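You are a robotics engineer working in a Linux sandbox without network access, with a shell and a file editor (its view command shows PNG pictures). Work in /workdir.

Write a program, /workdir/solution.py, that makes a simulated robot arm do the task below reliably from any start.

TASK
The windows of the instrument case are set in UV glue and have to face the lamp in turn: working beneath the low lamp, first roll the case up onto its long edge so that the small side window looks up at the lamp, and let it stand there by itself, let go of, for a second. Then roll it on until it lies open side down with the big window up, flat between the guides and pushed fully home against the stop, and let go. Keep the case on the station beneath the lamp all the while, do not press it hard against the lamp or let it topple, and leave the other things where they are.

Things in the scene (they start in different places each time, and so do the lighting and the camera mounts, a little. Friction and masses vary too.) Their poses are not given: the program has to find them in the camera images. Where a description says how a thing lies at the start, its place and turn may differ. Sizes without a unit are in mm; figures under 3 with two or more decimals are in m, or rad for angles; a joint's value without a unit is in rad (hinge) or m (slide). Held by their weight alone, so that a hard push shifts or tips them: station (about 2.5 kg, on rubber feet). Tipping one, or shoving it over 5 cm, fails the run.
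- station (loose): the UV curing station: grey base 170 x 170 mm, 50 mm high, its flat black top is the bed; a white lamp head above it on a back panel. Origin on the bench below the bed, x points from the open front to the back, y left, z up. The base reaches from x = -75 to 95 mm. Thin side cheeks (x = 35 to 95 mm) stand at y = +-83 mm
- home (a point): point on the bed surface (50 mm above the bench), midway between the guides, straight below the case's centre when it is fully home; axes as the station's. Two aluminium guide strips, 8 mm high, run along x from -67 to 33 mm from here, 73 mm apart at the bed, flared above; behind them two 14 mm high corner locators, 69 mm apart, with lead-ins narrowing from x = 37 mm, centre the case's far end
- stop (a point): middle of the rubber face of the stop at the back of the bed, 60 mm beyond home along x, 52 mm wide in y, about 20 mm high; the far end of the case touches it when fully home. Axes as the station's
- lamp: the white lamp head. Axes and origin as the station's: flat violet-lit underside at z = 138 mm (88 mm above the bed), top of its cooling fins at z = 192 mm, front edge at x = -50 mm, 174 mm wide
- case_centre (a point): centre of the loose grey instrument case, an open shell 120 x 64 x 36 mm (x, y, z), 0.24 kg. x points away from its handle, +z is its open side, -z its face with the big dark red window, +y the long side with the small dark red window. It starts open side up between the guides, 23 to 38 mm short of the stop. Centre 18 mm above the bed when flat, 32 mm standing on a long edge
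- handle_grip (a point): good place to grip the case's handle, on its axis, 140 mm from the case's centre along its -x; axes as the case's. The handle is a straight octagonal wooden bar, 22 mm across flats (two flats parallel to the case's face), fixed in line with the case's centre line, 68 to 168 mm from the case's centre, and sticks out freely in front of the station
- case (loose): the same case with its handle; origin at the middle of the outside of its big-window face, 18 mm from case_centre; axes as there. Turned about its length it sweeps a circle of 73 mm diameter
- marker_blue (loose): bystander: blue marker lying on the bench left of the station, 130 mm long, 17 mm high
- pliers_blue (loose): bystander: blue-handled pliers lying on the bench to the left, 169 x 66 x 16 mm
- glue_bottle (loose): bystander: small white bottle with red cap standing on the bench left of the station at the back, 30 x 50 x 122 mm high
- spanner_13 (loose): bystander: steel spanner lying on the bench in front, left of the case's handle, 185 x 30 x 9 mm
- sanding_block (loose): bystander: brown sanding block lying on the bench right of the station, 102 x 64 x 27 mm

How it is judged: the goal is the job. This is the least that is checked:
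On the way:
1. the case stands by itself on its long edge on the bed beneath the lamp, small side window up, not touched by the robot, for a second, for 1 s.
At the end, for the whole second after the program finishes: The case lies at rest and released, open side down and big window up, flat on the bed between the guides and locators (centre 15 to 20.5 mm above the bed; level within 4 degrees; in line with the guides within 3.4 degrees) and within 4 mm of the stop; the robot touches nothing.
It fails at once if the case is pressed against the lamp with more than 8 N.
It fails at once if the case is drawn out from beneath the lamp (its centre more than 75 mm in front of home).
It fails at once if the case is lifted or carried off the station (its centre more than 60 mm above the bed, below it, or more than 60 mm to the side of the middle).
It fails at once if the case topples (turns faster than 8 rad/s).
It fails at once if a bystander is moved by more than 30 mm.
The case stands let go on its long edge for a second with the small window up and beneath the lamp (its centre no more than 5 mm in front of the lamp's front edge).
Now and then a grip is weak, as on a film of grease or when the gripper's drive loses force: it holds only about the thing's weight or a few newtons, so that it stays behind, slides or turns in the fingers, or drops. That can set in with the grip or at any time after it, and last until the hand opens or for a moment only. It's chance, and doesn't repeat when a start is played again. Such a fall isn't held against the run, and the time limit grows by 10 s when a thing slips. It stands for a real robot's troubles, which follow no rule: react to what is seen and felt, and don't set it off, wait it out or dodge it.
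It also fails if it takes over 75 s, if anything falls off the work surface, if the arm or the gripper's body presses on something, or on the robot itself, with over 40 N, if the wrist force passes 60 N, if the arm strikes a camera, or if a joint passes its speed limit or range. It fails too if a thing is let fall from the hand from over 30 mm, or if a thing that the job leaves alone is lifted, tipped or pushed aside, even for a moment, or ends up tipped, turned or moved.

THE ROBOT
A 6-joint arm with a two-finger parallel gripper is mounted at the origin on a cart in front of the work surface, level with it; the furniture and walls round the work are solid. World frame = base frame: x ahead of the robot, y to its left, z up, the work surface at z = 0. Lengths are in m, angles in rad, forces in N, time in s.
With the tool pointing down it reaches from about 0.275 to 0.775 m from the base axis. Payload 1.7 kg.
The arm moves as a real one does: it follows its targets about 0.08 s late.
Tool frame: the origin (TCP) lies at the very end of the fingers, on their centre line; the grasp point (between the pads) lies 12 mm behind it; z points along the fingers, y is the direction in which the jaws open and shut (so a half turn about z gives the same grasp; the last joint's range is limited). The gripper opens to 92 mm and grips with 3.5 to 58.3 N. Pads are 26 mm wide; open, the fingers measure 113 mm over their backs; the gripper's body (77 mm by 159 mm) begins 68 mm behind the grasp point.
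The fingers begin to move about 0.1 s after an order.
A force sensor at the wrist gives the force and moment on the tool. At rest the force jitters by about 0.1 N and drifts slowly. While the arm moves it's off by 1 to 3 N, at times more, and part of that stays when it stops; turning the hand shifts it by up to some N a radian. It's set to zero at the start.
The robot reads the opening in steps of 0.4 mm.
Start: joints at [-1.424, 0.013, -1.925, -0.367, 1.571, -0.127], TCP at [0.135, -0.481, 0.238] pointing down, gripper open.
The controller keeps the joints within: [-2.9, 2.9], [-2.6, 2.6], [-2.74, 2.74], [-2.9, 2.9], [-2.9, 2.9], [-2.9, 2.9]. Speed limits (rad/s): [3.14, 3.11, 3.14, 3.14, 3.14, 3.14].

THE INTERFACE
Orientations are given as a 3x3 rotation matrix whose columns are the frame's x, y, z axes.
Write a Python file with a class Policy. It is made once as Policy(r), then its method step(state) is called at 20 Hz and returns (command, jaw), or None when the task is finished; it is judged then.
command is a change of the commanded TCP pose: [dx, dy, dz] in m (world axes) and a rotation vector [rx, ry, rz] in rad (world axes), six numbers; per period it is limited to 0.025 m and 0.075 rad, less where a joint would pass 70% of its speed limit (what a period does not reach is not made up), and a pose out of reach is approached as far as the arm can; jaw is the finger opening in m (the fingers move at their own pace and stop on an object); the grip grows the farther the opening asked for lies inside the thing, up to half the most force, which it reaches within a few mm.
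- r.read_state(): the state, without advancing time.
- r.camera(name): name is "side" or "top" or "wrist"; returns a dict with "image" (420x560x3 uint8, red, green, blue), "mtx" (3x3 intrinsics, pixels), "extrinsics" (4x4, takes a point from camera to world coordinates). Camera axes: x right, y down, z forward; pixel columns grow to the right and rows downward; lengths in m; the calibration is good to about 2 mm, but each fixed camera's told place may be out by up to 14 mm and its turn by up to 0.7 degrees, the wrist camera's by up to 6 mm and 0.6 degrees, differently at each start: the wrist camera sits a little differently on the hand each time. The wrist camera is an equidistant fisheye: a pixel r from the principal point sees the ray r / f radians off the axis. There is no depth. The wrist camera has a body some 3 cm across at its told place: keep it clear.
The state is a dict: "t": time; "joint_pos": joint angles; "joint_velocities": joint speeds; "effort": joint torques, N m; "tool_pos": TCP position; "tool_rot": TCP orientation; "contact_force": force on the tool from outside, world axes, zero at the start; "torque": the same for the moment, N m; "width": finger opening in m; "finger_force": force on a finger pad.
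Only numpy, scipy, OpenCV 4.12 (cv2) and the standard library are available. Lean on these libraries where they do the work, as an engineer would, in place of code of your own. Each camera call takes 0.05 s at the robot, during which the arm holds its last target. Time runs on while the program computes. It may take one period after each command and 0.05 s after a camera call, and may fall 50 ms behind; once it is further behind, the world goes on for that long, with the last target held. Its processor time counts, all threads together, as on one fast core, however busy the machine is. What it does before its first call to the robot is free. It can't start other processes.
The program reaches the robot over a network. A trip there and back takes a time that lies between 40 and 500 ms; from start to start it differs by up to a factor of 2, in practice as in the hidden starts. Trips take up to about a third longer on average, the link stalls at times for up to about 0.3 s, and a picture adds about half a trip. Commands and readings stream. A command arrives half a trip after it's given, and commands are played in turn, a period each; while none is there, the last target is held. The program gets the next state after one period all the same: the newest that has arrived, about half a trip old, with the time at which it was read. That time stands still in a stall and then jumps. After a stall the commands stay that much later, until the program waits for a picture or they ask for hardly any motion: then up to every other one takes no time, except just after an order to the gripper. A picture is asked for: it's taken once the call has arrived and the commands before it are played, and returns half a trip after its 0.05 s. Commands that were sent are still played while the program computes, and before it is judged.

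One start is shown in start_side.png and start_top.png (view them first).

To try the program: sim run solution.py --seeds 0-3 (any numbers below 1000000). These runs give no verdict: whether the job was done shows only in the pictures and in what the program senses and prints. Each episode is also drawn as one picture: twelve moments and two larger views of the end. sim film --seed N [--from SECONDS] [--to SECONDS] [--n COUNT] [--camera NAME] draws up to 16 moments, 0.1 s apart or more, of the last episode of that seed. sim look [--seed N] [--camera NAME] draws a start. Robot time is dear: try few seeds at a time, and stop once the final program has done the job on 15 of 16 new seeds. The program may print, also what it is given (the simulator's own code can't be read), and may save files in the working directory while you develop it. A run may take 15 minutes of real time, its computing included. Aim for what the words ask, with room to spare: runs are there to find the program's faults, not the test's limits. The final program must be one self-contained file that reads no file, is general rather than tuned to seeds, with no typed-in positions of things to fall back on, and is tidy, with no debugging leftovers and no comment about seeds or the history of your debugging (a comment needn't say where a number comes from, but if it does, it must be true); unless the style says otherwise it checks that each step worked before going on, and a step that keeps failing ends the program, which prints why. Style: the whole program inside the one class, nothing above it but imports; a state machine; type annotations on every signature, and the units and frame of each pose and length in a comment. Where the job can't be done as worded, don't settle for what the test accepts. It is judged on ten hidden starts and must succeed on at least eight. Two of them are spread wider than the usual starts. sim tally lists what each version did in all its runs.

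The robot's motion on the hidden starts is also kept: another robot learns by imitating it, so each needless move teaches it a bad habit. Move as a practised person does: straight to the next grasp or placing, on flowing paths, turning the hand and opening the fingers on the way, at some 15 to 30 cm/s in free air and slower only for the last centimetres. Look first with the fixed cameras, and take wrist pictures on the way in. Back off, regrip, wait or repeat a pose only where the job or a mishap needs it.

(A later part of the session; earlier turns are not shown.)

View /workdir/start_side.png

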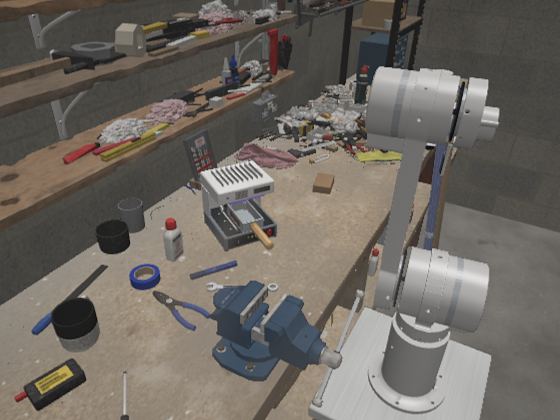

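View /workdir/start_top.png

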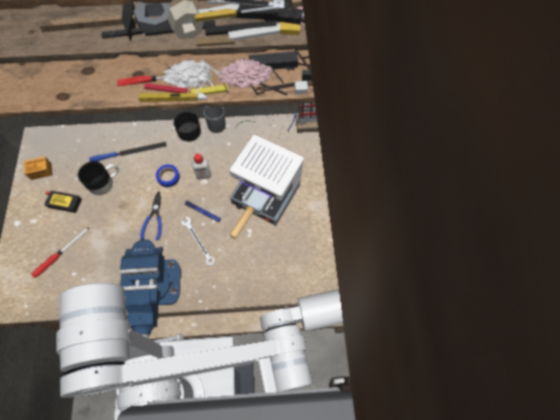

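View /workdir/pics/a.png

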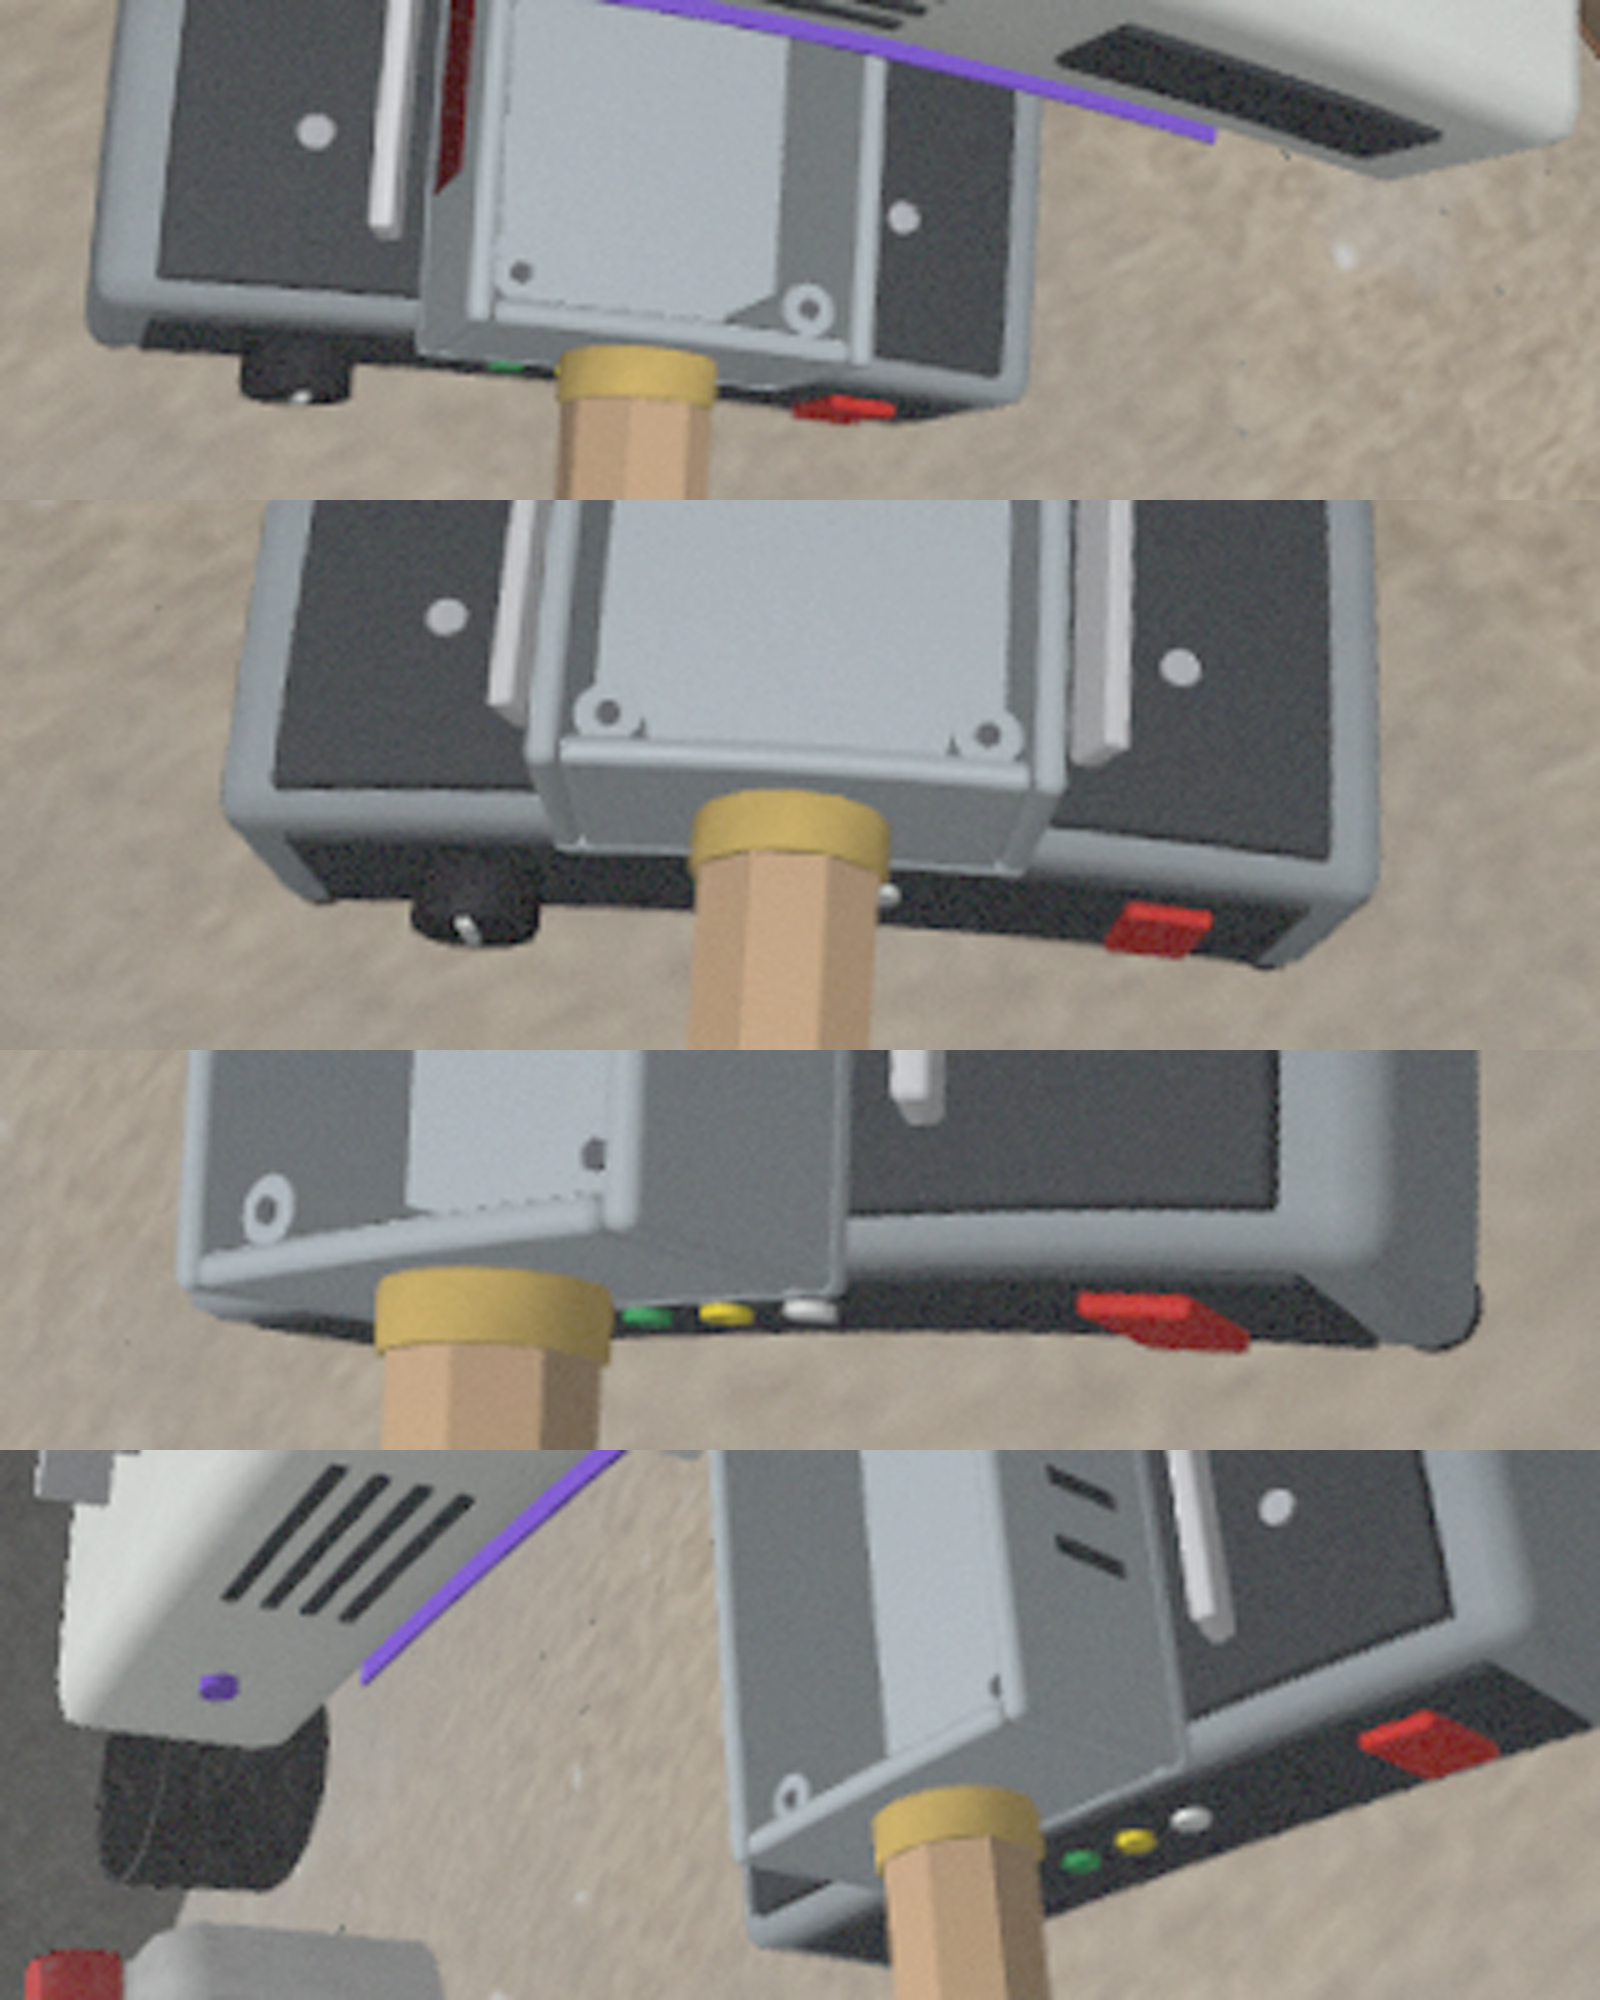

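```bash
cd /workdir; cat > dev/ba.py <<'E'
import pickle,cv2,numpy as np
from scipy.spatial.transform import Rotation as Rot
from scipy.optimize import least_squares
np.set_printoptions(precision=2,suppress=True,linewidth=200)
log,pics=pickle.load(open('dev/d1/a.pkl','rb'))
W=[c for n,c,s in pics if n=='wrist'][1:];WS=[s for n,c,s in pics if n=='wrist'][1:]
O={0:(150,0,5,dict(bedL=(158,275),bedR=(997,377),scL=(316,131),scR=(903,217),gL=(371,225),dTL=(1130,24),dBL=(1056,62),dTR=(1443,134),dBR=(1368,159),vR=(1215,143),bL=(521,271),bR=(808,309))),
3:(130,500,5,dict(bedL=(274,786),bedR=(1330,860),scL=(446,616),scR=(1180,667),gL=(489,703),gR=(1129,747),bL=(608,712),bR=(988,735))),
4:(200,1050,5,dict(bedR=(1277,1208),bL=(266,1209),bR=(596,1154),gR=(925,1101))),
5:(80,1450,5,dict(bedR=(1453,1616),scR=(1276,1506),bL=(791,1797),gR=(1224,1614))),
1:(0,0,3,dict(bedL=(499,114),scL=(608,19),bR=(924,170),bL=(785,131),dTL=(1259,32),dBL=(1191,42),dTR=(1342,112),dBR=(1286,116),vR=(1204,96),gL=(646,90)))}
names=sorted({k for o in O.values() for k in o[3]})
def T(v):
    M=np.eye(4);M[:3,:3]=Rot.from_rotvec(v[3:]).as_matrix();M[:3,3]=v[:3];return M
def proj(c,E,P):
    Q=(np.atleast_2d(P)-E[:3,3])@E[:3,:3];r=np.hypot(Q[:,0],Q[:,1]);k=np.arctan2(r,Q[:,2])/r*c['mtx'][0,0]
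    return Q[:,:2]*k[:,None]+c['mtx'][:2,2]
def res(x):
    X=dict(zip(names,x[6:].reshape(-1,3)));r=[x[:3]/.004*.3,x[3:6]/.006*.3]
    for i,(x0,y0,k,o) in O.items():
        for n,(u,v) in o.items(): r.append(proj(W[i],W[i]['extrinsics']@T(x[:6]),X[n])[0]-[(u+.5)/k-.5+x0,(v-y0+.5)/k-.5])
    r.append([(X[n][2]-.0503)/.001 for n in('bedL','bedR')])
    return np.concatenate(r)
r=least_squares(res,np.r_[np.zeros(6),np.tile([.48,-.26,.06],len(names))],x_scale=.01);x=r.x
print(x[:3]*1e3,np.degrees(x[3:6]),r.fun.std())
X=dict(zip(names,x[6:].reshape(-1,3)))
d=X['bedL']-X['bedR'];yaw=np.arctan2(-d[0],d[1]);R=Rot.from_euler('z',yaw);o=(X['bedL']+X['bedR'])/2*[1,1,0]+R.apply([.068,0,0])
print(o,yaw)
for n in names: print(n,R.inv().apply(X[n]-o)*1e3)
pickle.dump((x[:6],o,yaw),open('dev/ba.pkl','wb'))
def rect(i,fn,a,b,k=5):
    A,B=np.meshgrid(np.arange(a[0],a[1],np.sign(a[1]-a[0])/k),np.arange(b[0],b[1],np.sign(b[1]-b[0])/k))
    P=R.apply(fn(A.ravel(),B.ravel())/1e3)+o
    uv=proj(W[i],W[i]['extrinsics']@T(x[:6]),P).astype(np.float32).reshape(*A.shape,2)
    im=cv2.remap(W[i]['image'],uv,None,cv2.INTER_CUBIC);return (255*(im/255.)**.7).astype(np.uint8)
one=lambda a:np.ones_like(a)
ims=[rect(3,lambda a,b:np.c_[b,a,50.3*one(a)],(100,-100),(-20,-100)),rect(3,lambda a,b:np.c_[-75.5*one(a),a,b],(100,-100),(60,-10)),rect(5,lambda a,b:np.c_[-50*one(a),a,b],(100,-100),(200,130)),rect(1,lambda a,b:np.c_[-50*one(a),a,b],(100,-100),(200,130)),rect(1,lambda a,b:np.c_[b,32*one(a),a],(-50,150),(-20,-100))]
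cv2.imwrite('pics/a.png',np.vstack(ims)[...,::-1])
# fingers in the tool frame
c=W[1];s=WS[1];Tt=np.eye(4);Tt[:3,:3]=s['tool_rot'];Tt[:3,3]=s['tool_pos'];E=np.linalg.inv(Tt)@c['extrinsics']@T(x[:6])
def ray(u,v):
    p=(np.array([(u+.5)/3-.5,(v+.5)/3-.5])-c['mtx'][:2,2])/c['mtx'][0,0];r=np.linalg.norm(p);return E[:3,:3]@np.r_[p/r*np.sin(r),np.cos(r)]
print(E,s['width'])
for a,b in [((553,742),(1046,742)),((587,742),(1003,742)),((506,885),(1060,886)),((529,1050),(1047,1055)),((353,993),(1200,1000)),((148,970),(1417,984)),((603,752),(987,752)),((617,875),(982,890))]:
    da,db=ray(*a),ray(*b);M=np.diag([1,-1,1]);A=np.c_[da,-M@db];t=np.linalg.lstsq(A,M@E[:3,3]-E[:3,3],rcond=None)[0]
    print([((E[:3,3]+d*(xx-E[0,3])/d[0])*1e3).round(1) for xx in (.013,) for d in (da,db)],[((E[:3,3]+d*(0-E[2,3])/d[2])*1e3).round(1) for d in (da,db)])
E
python3 dev/ba.py
```

View /workdir/pics/a.png

```text
[-1.8  -4.04  6.49] [-0.16 -0.    0.03] 0.37473413464644156
[ 0.54 -0.31  0.  ] -0.5729250212219617
bL [-68.98  23.39  80.42]
bR [-68.41 -21.2   79.78]
bedL [-68.    72.85  49.35]
bedR [-68.   -72.85  49.24]
dBL [-47.09 -20.64 149.47]
dBR [-47.69 -69.55 149.72]
dTL [-46.22 -21.22 164.28]
dTR [-47.   -69.71 164.06]
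gL [-58.39  41.89  55.68]
gR [-59.32 -42.13  58.02]
scL [-42.62  50.58  51.04]
scR [-43.   -50.22  51.9 ]
vR [-46.32 -54.95 134.97]
[[-0.   -0.97 -0.24  0.07]
 [ 1.   -0.   -0.    0.01]
 [ 0.   -0.24  0.97 -0.15]
 [ 0.    0.    0.    1.  ]] 0.060059999999999995
[array([ 13. , -37.9,  -1.7]), array([13. , 37.8, -0.9])] [array([ 12.4, -38.4,   0. ]), array([12.7, 37.9,  0. ])]
[array([ 13. , -32.5,  -1.4]), array([13. , 31.1, -0.7])] [array([ 12.5, -32.9,   0. ]), array([12.7, 31.2,  0. ])]
[array([ 13. , -30.9, -49.2]), array([ 13. ,  31.4, -48.1])] [array([-13.2, -49.2,   0. ]), array([-12.3,  41.9,   0. ])]
[array([ 13. , -19.7, -79.9]), array([ 13. ,  24.8, -79.5])] [array([-47.2, -49.7,   0. ]), array([-46.6,  42.4,   0. ])]
[array([ 13. , -39.6, -73.6]), array([ 13. ,  40.6, -72.4])] [array([-38. , -83.1,   0. ]), array([-36.5,  69.2,   0. ])]
[array([ 13. , -64.2, -74.5]), array([ 13. ,  63.5, -73.4])] [array([ -39.3, -131.7,    0. ]), array([-37.8, 113.8,   0. ])]
[array([ 13. , -29. ,  -5.6]), array([13. , 28.2, -5. ])] [array([ 10.9, -30.4,   0. ]), array([11.1, 28.8,  0. ])]
[array([ 13. , -18.6, -45.6]), array([ 13. ,  22.5, -48.6])] [array([-10.5, -29.8,   0. ]), array([-12.7,  29.1,   0. ])]
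```

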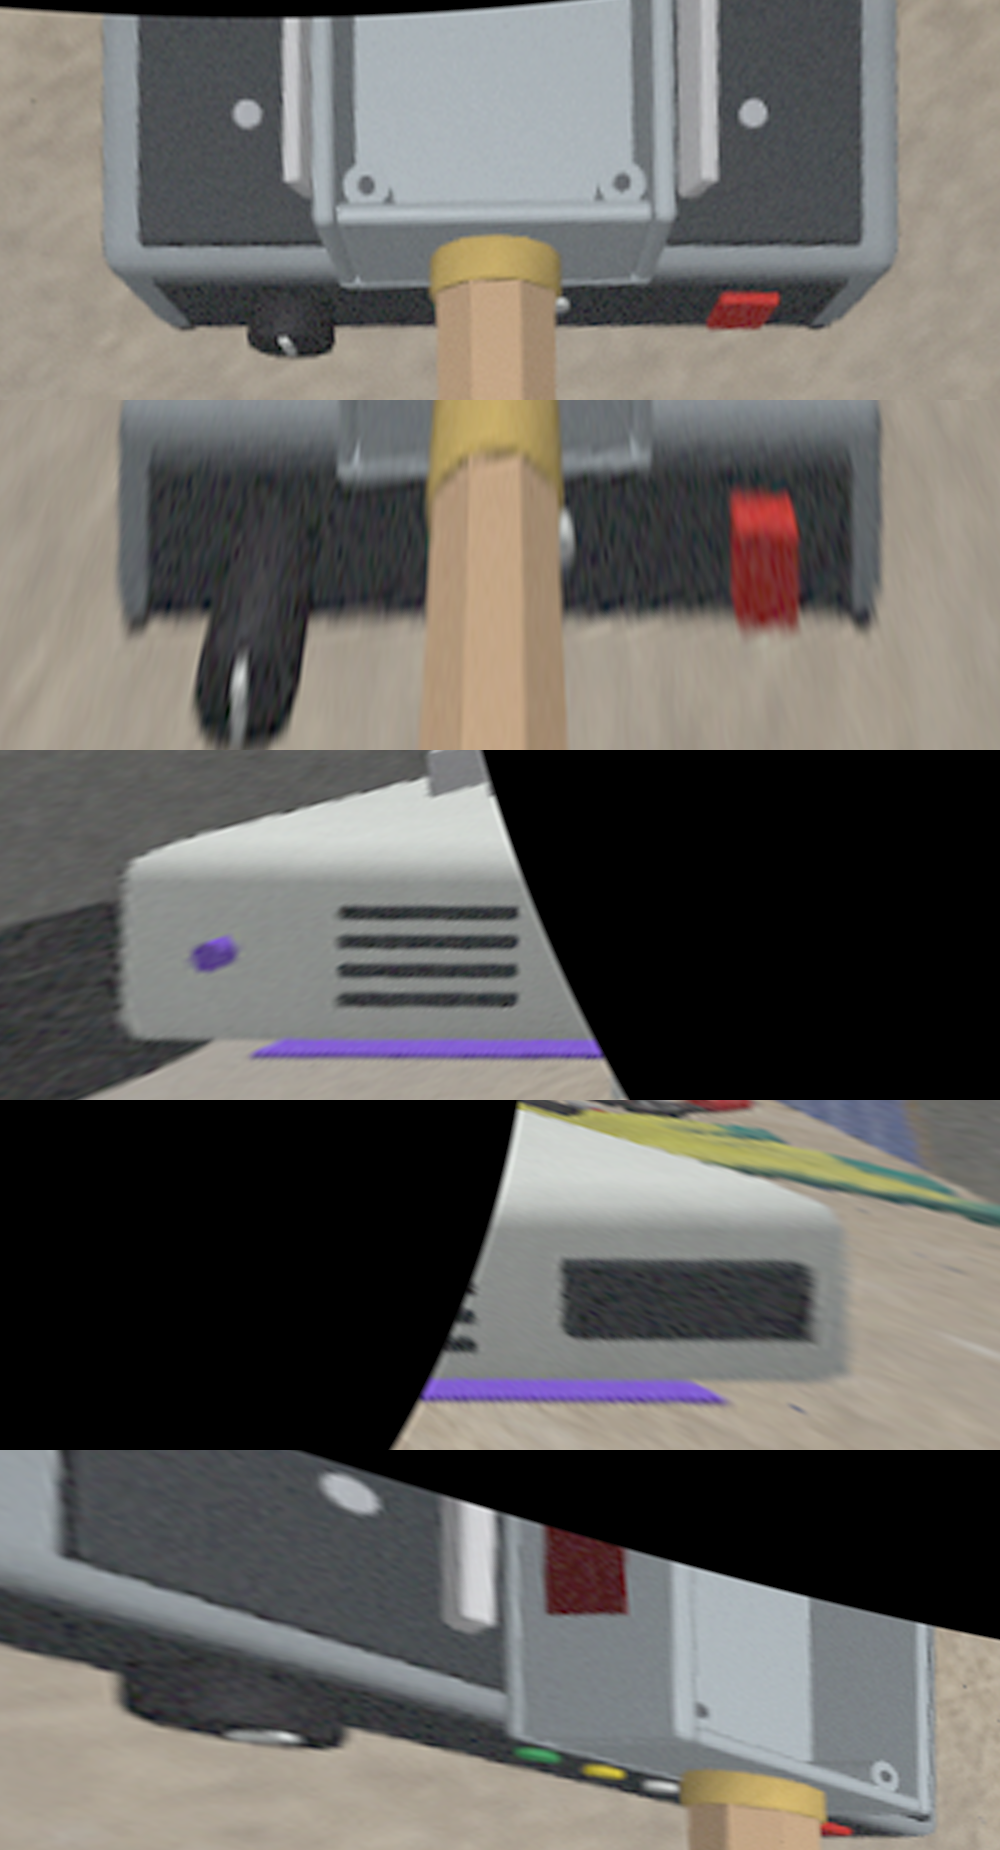

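```bash
cd /workdir; python3 - <<'E'
s=open('dev/ba.py').read()
s=s.replace("    return np.concatenate(r)","    r.append([(np.linalg.norm(X['bedL']-X['bedR'])-.152)/.0001])\n    return np.concatenate(r)").replace("[.068,0,0]","[.068,0,0]")
s=s.replace("rect(1,lambda a,b:np.c_[b,32*one(a),a],(-50,150),(-20,-100))","rect(3,lambda a,b:np.c_[a,b,79*one(a)],(-220,-20),(50,-50))")
s+="""
cv2.imwrite('pics/b.png',np.vstack([(255*(cv2.resize(W[i]['image'][235:380,:],None,fx=3.5,fy=3.5,interpolation=cv2.INTER_CUBIC)/255.)**.7).astype(np.uint8) for i in (0,3,4)])[...,::-1])
"""
open('dev/ba.py','w').write(s)
E
python3 dev/ba.py
```

View /workdir/pics/a.png

View /workdir/pics/b.png

```text
[-2.77 -4.02 -2.29] [0.05 0.07 0.65] 0.445633712705932
[ 0.54 -0.31  0.  ] -0.5810217177858045
bL [-68.83  24.49  80.61]
bR [-68.21 -21.84  79.95]
bedL [-68.    76.    49.23]
bedR [-68.   -76.    48.54]
dBL [-47.15 -20.49 152.77]
dBR [-47.79 -70.72 153.32]
dTL [-46.42 -20.96 168.14]
dTR [-47.25 -70.75 168.17]
gL [-57.89  43.72  55.34]
gR [-58.73 -43.79  57.14]
scL [-41.51  52.69  50.6 ]
scR [-41.78 -52.2   50.8 ]
vR [-46.2  -55.85 137.96]
[[-0.01 -0.97 -0.24  0.07]
 [ 1.   -0.01  0.    0.01]
 [-0.   -0.24  0.97 -0.16]
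 [ 0.    0.    0.    1.  ]] 0.060059999999999995
[array([ 13. , -41.5,  -1.1]), array([13. , 38.1, -2.9])] [array([ 12.6, -41.8,   0. ]), array([12. , 38.6,  0. ])]
[array([ 13. , -35.7,  -1. ]), array([13. , 31.2, -2.4])] [array([ 12.6, -36. ,   0. ]), array([12.1, 31.6,  0. ])]
[array([ 13. , -34.1, -51.9]), array([ 13. ,  31.2, -52.2])] [array([-14.2, -53.4,   0. ]), array([-14.4,  42.5,   0. ])]
[array([ 13. , -22.3, -84.6]), array([ 13. ,  24.2, -84.9])] [array([-49.8, -54.2,  -0. ]), array([-50.4,  42.7,   0. ])]
[array([ 13. , -43.3, -77.5]), array([ 13. ,  40.5, -77.8])] [array([-39.8, -89.1,   0. ]), array([-40.2,  71.1,   0. ])]
[array([ 13. , -69.6, -78. ]), array([ 13. ,  64.1, -79.3])] [array([ -40.4, -140.1,    0. ]), array([-42.2, 118.1,   0. ])]
[array([ 13. , -32. ,  -5.6]), array([13. , 28.1, -6.8])] [array([ 10.9, -33.4,   0. ]), array([10.5, 29. ,  0. ])]
[array([ 13. , -21.1, -48.3]), array([ 13. ,  22. , -52.5])] [array([-11.5, -33. ,   0. ]), array([-14.6,  29. ,  -0. ])]
```

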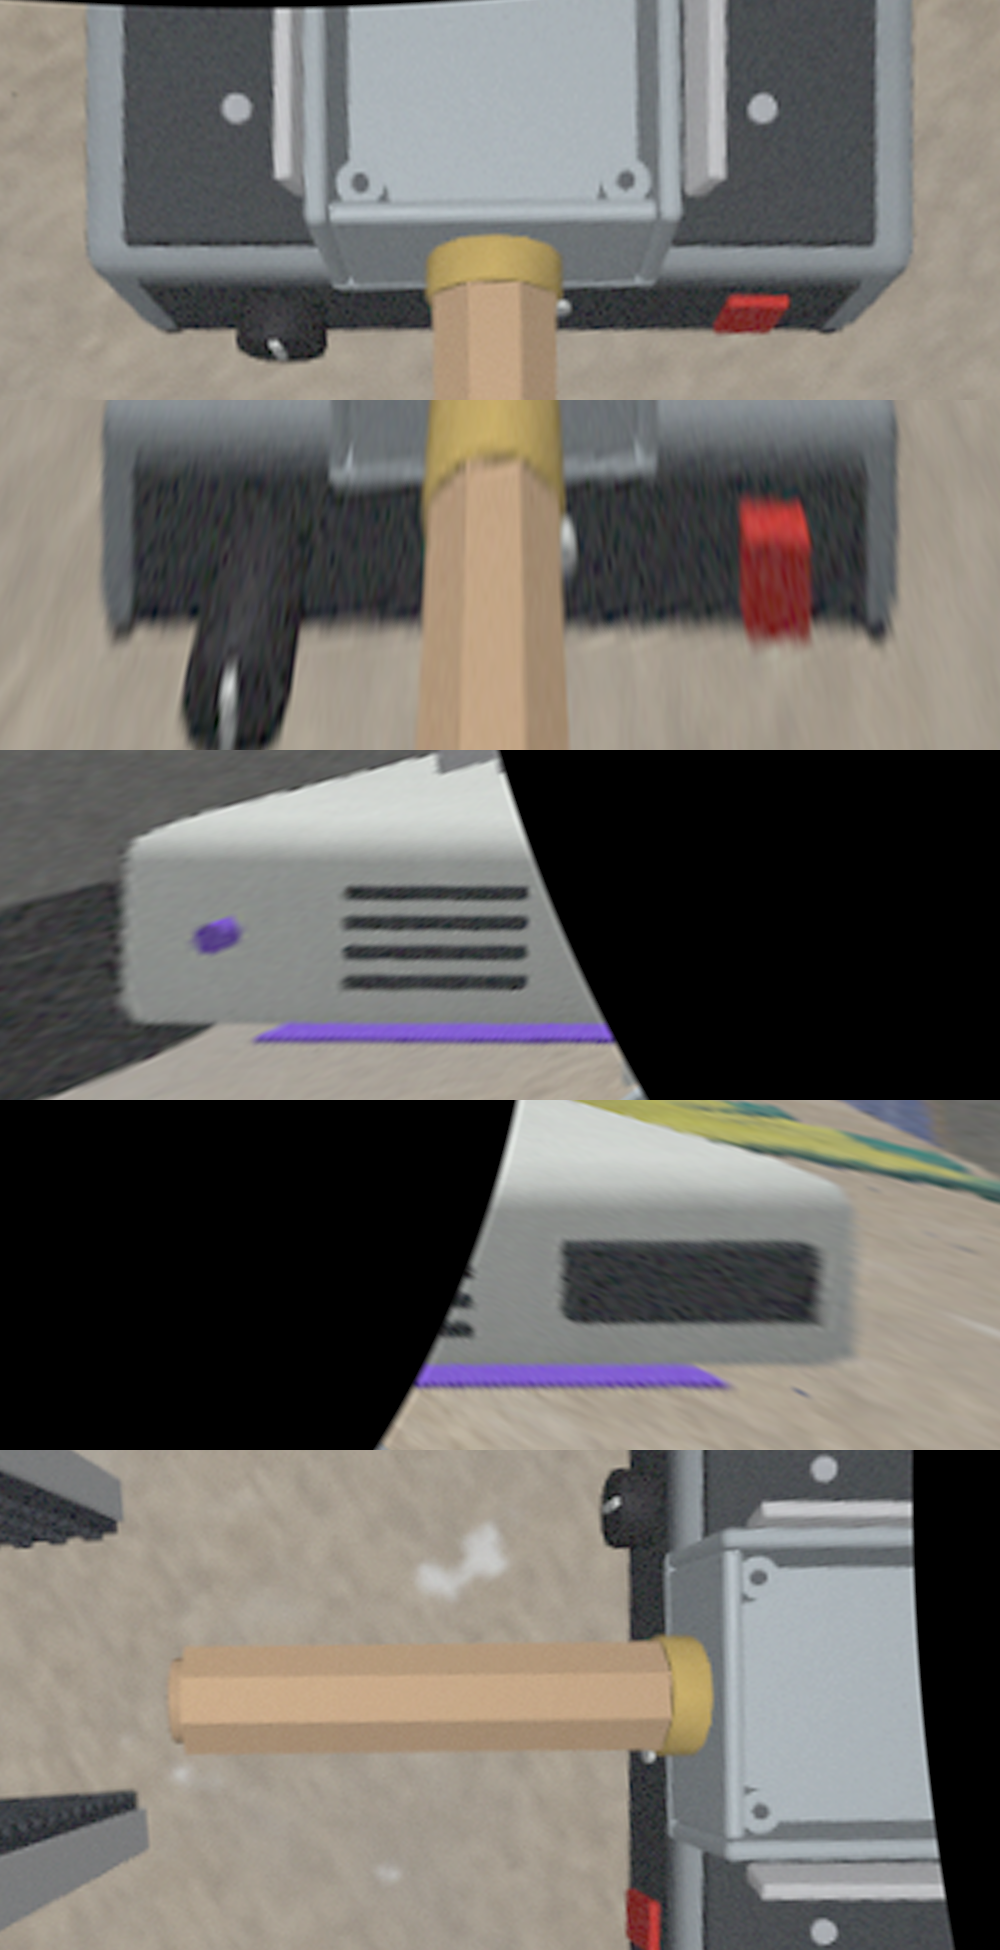

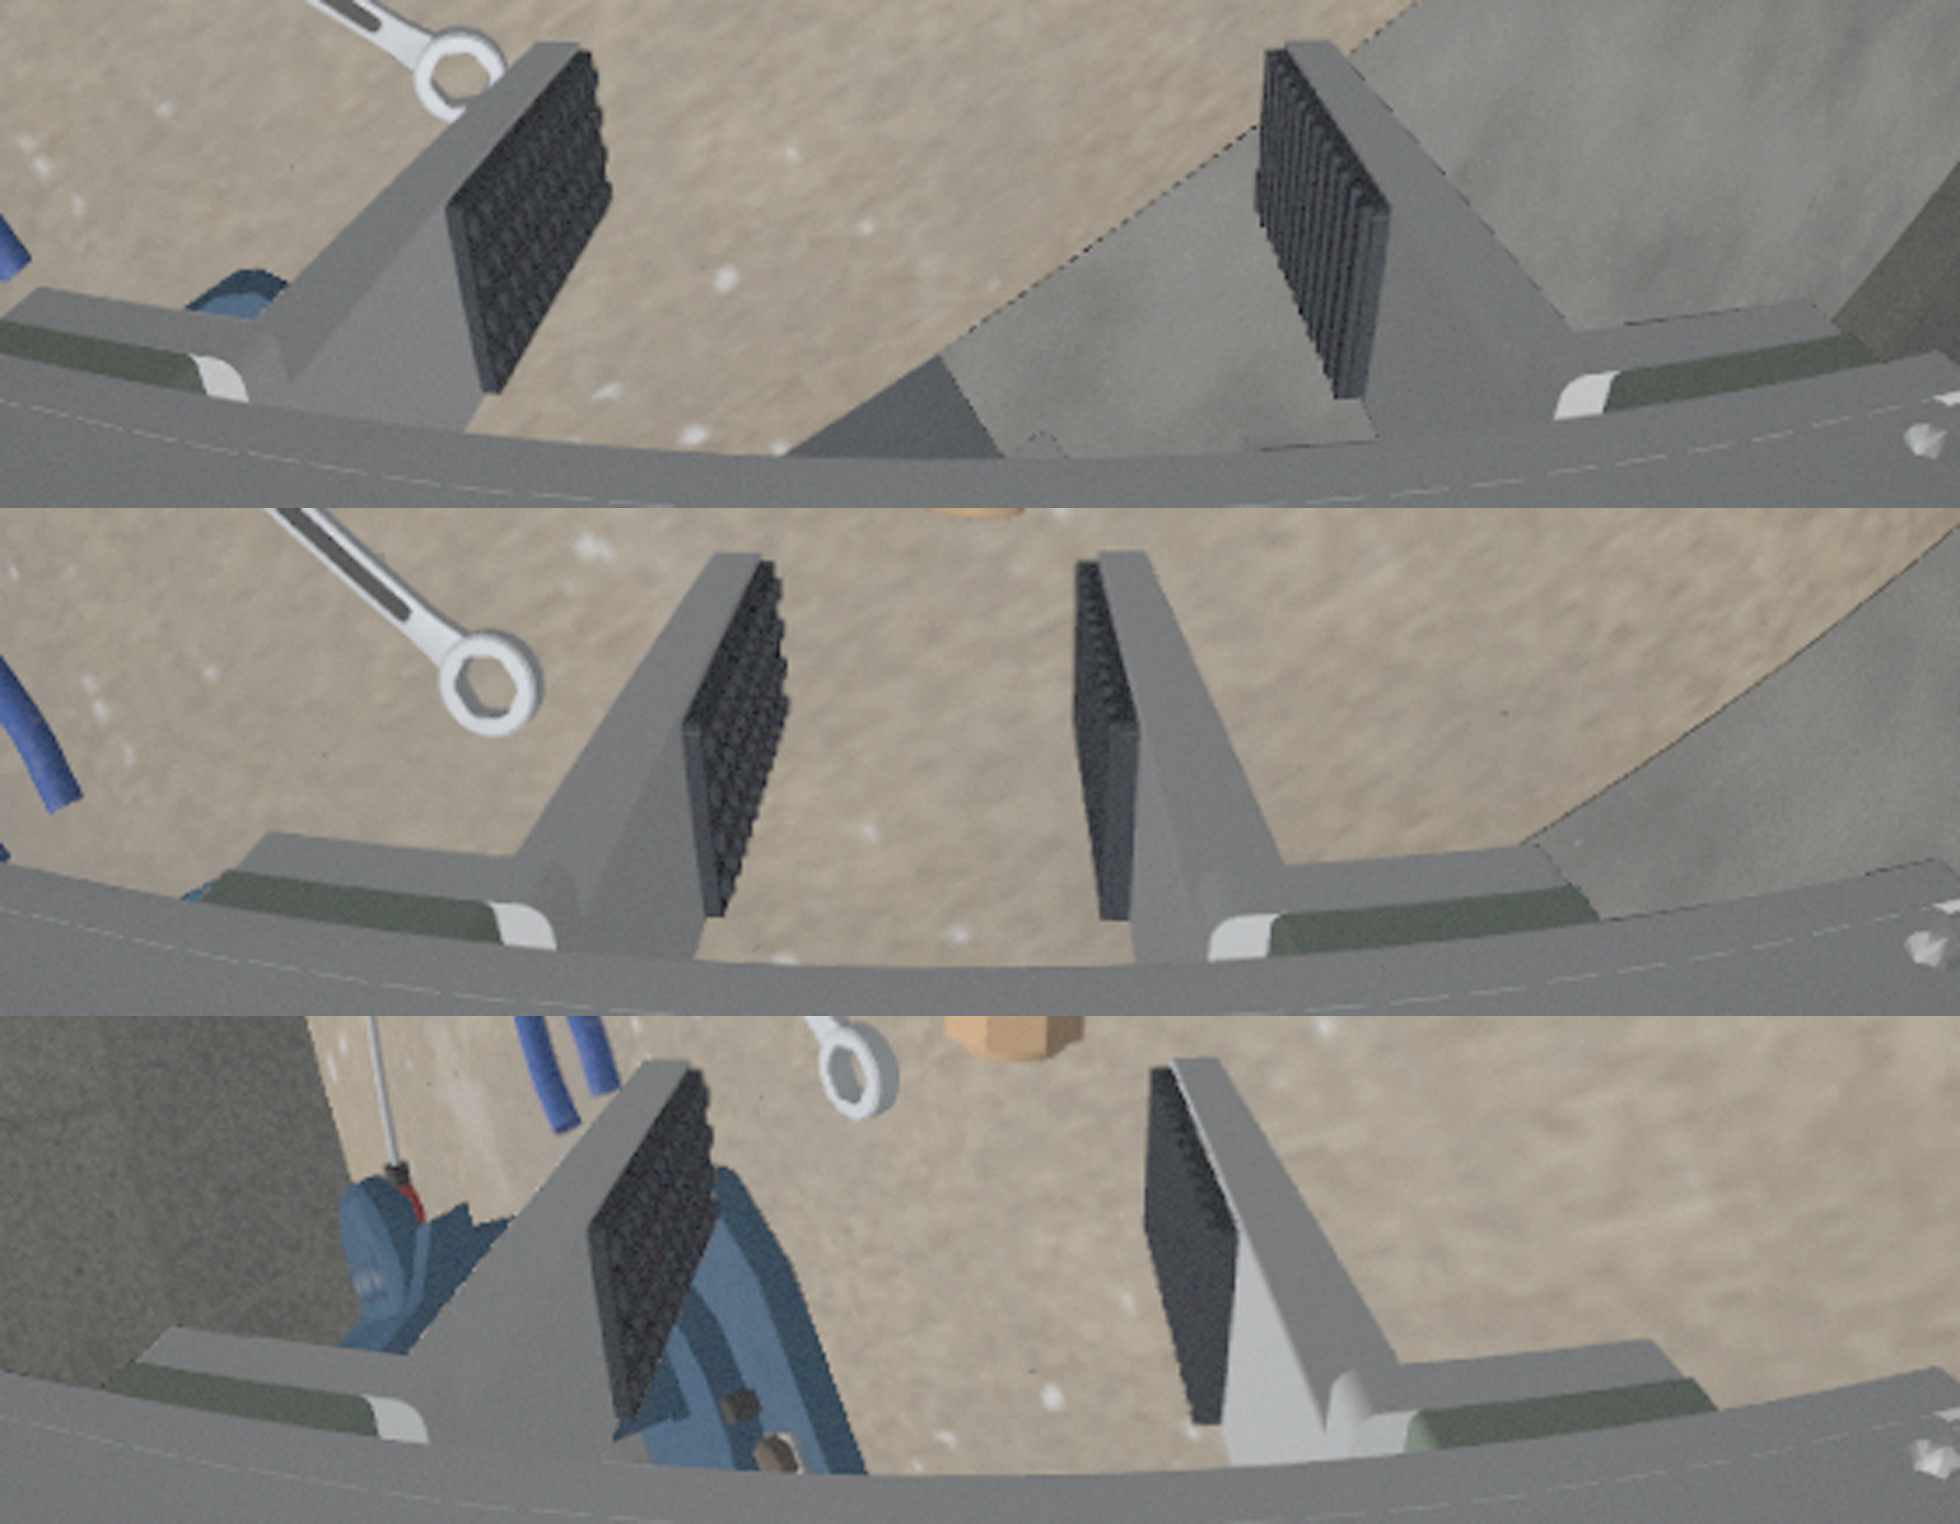

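```bash
cd /workdir; python3 - <<'E'
s=open('dev/ba.py').read()
s=s.replace("def res(x):","""F=dict(tipo=[(537,42),(1329,40),(716,553),(1144,551),(643,1060),(1217,1058)],tipi=[(579,43),(1287,41),(760,554),(1099,551),(688,1061),(1171,1059)],
padt=[(446,208),(1390,209),(683,722),(1138,723),(589,1227),(1239,1233)],padb=[(483,392),(1364,398),(705,916),(1128,919),(617,1419),(1220,1424)],
root=[(255,319),(1575,332),(515,856),(1284,864),(408,1355),(1401,1363)],car=[(40,287),(1808,299),(269,832),(1536,844),(175,1328),(1651,1340)],
gi=[(190,355),(1620,371),(490,902),(1280,913),(367,1396),(1425,1410)],go=[None,(1857,335),(229,870),(1574,885),(134,1365),(1692,1378)])
names+=list(F)
T0=np.eye(4);T0[:3,:3]=pics[2][2]['tool_rot'];T0[:3,3]=pics[2][2]['tool_pos'];M0=np.linalg.inv(T0)@pics[2][1]['extrinsics'];print(M0*1000)
def res(x):""")
s=s.replace("    r.append([(np.linalg.norm(X['bedL']-X['bedR'])-.152)/.0001])","""    for n,L in F.items():
        for j,uv in enumerate(L):
            if uv is None: continue
            i=(0,3,4)[j//2];P=(X[n]+[0,WS[i]['width']/2,0])*[1,(-1,1)[j%2],1]
            r.append(proj(W[i],M0@T(x[:6]),P)[0]-[(uv[0]+.5)/3.5-.5,(uv[1]-507.5*(j//2)+.5)/3.5-.5+235])
    r.append([X['tipo'][2]/.0003,(X['padt'][0]+X['padb'][0])/.0003])""")
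s=s.replace("np.tile([.48,-.26,.06],len(names))","np.tile([.48,-.26,.06],len(names)-len(F)),np.tile([.01,0.01,-.03],len(F))")
s=s.replace("for n in names: print(n,R.inv().apply(X[n]-o)*1e3)","for n in names: print(n,(X[n] if n in F else R.inv().apply(X[n]-o))*1e3)")
s=s[:s.index('# fingers in')]
open('dev/ba.py','w').write(s)
E
python3 dev/ba.py
```

View /workdir/pics/a.png

```text
[[   0.27 -970.41 -241.45   66.63]
 [1000.      0.46   -0.72    9.94]
 [   0.81 -241.45  970.41 -161.45]
 [   0.      0.      0.   1000.  ]]
[-2.34 -3.87  2.52] [-0.11  0.39  0.34] 0.44336573094437776
[ 0.54 -0.31  0.  ] -0.5773456708848614
bL [-68.96  23.85  80.35]
bR [-68.34 -21.45  80.32]
bedL [-68.    74.11  49.2 ]
bedR [-68.   -74.11  49.23]
dBL [-46.98 -19.93 151.88]
dBR [-47.6  -69.28 152.67]
dTL [-46.19 -20.33 166.98]
dTR [-46.99 -69.24 167.27]
gL [-58.16  42.67  55.7 ]
gR [-59.11 -42.66  57.6 ]
scL [-42.09  51.48  50.9 ]
scR [-42.51 -51.2   51.44]
vR [-46.13 -54.74 137.5 ]
tipo [12.04  8.81 -0.01]
tipi [11.96  2.66  0.15]
padt [ 11.56   2.38 -48.73]
padb [-11.57   2.27 -49.58]
root [ 12.24  11.25 -74.87]
car [ 18.11  28.79 -83.69]
gi [ 18.06   7.41 -89.3 ]
go [ 18.43  29.11 -90.08]
```

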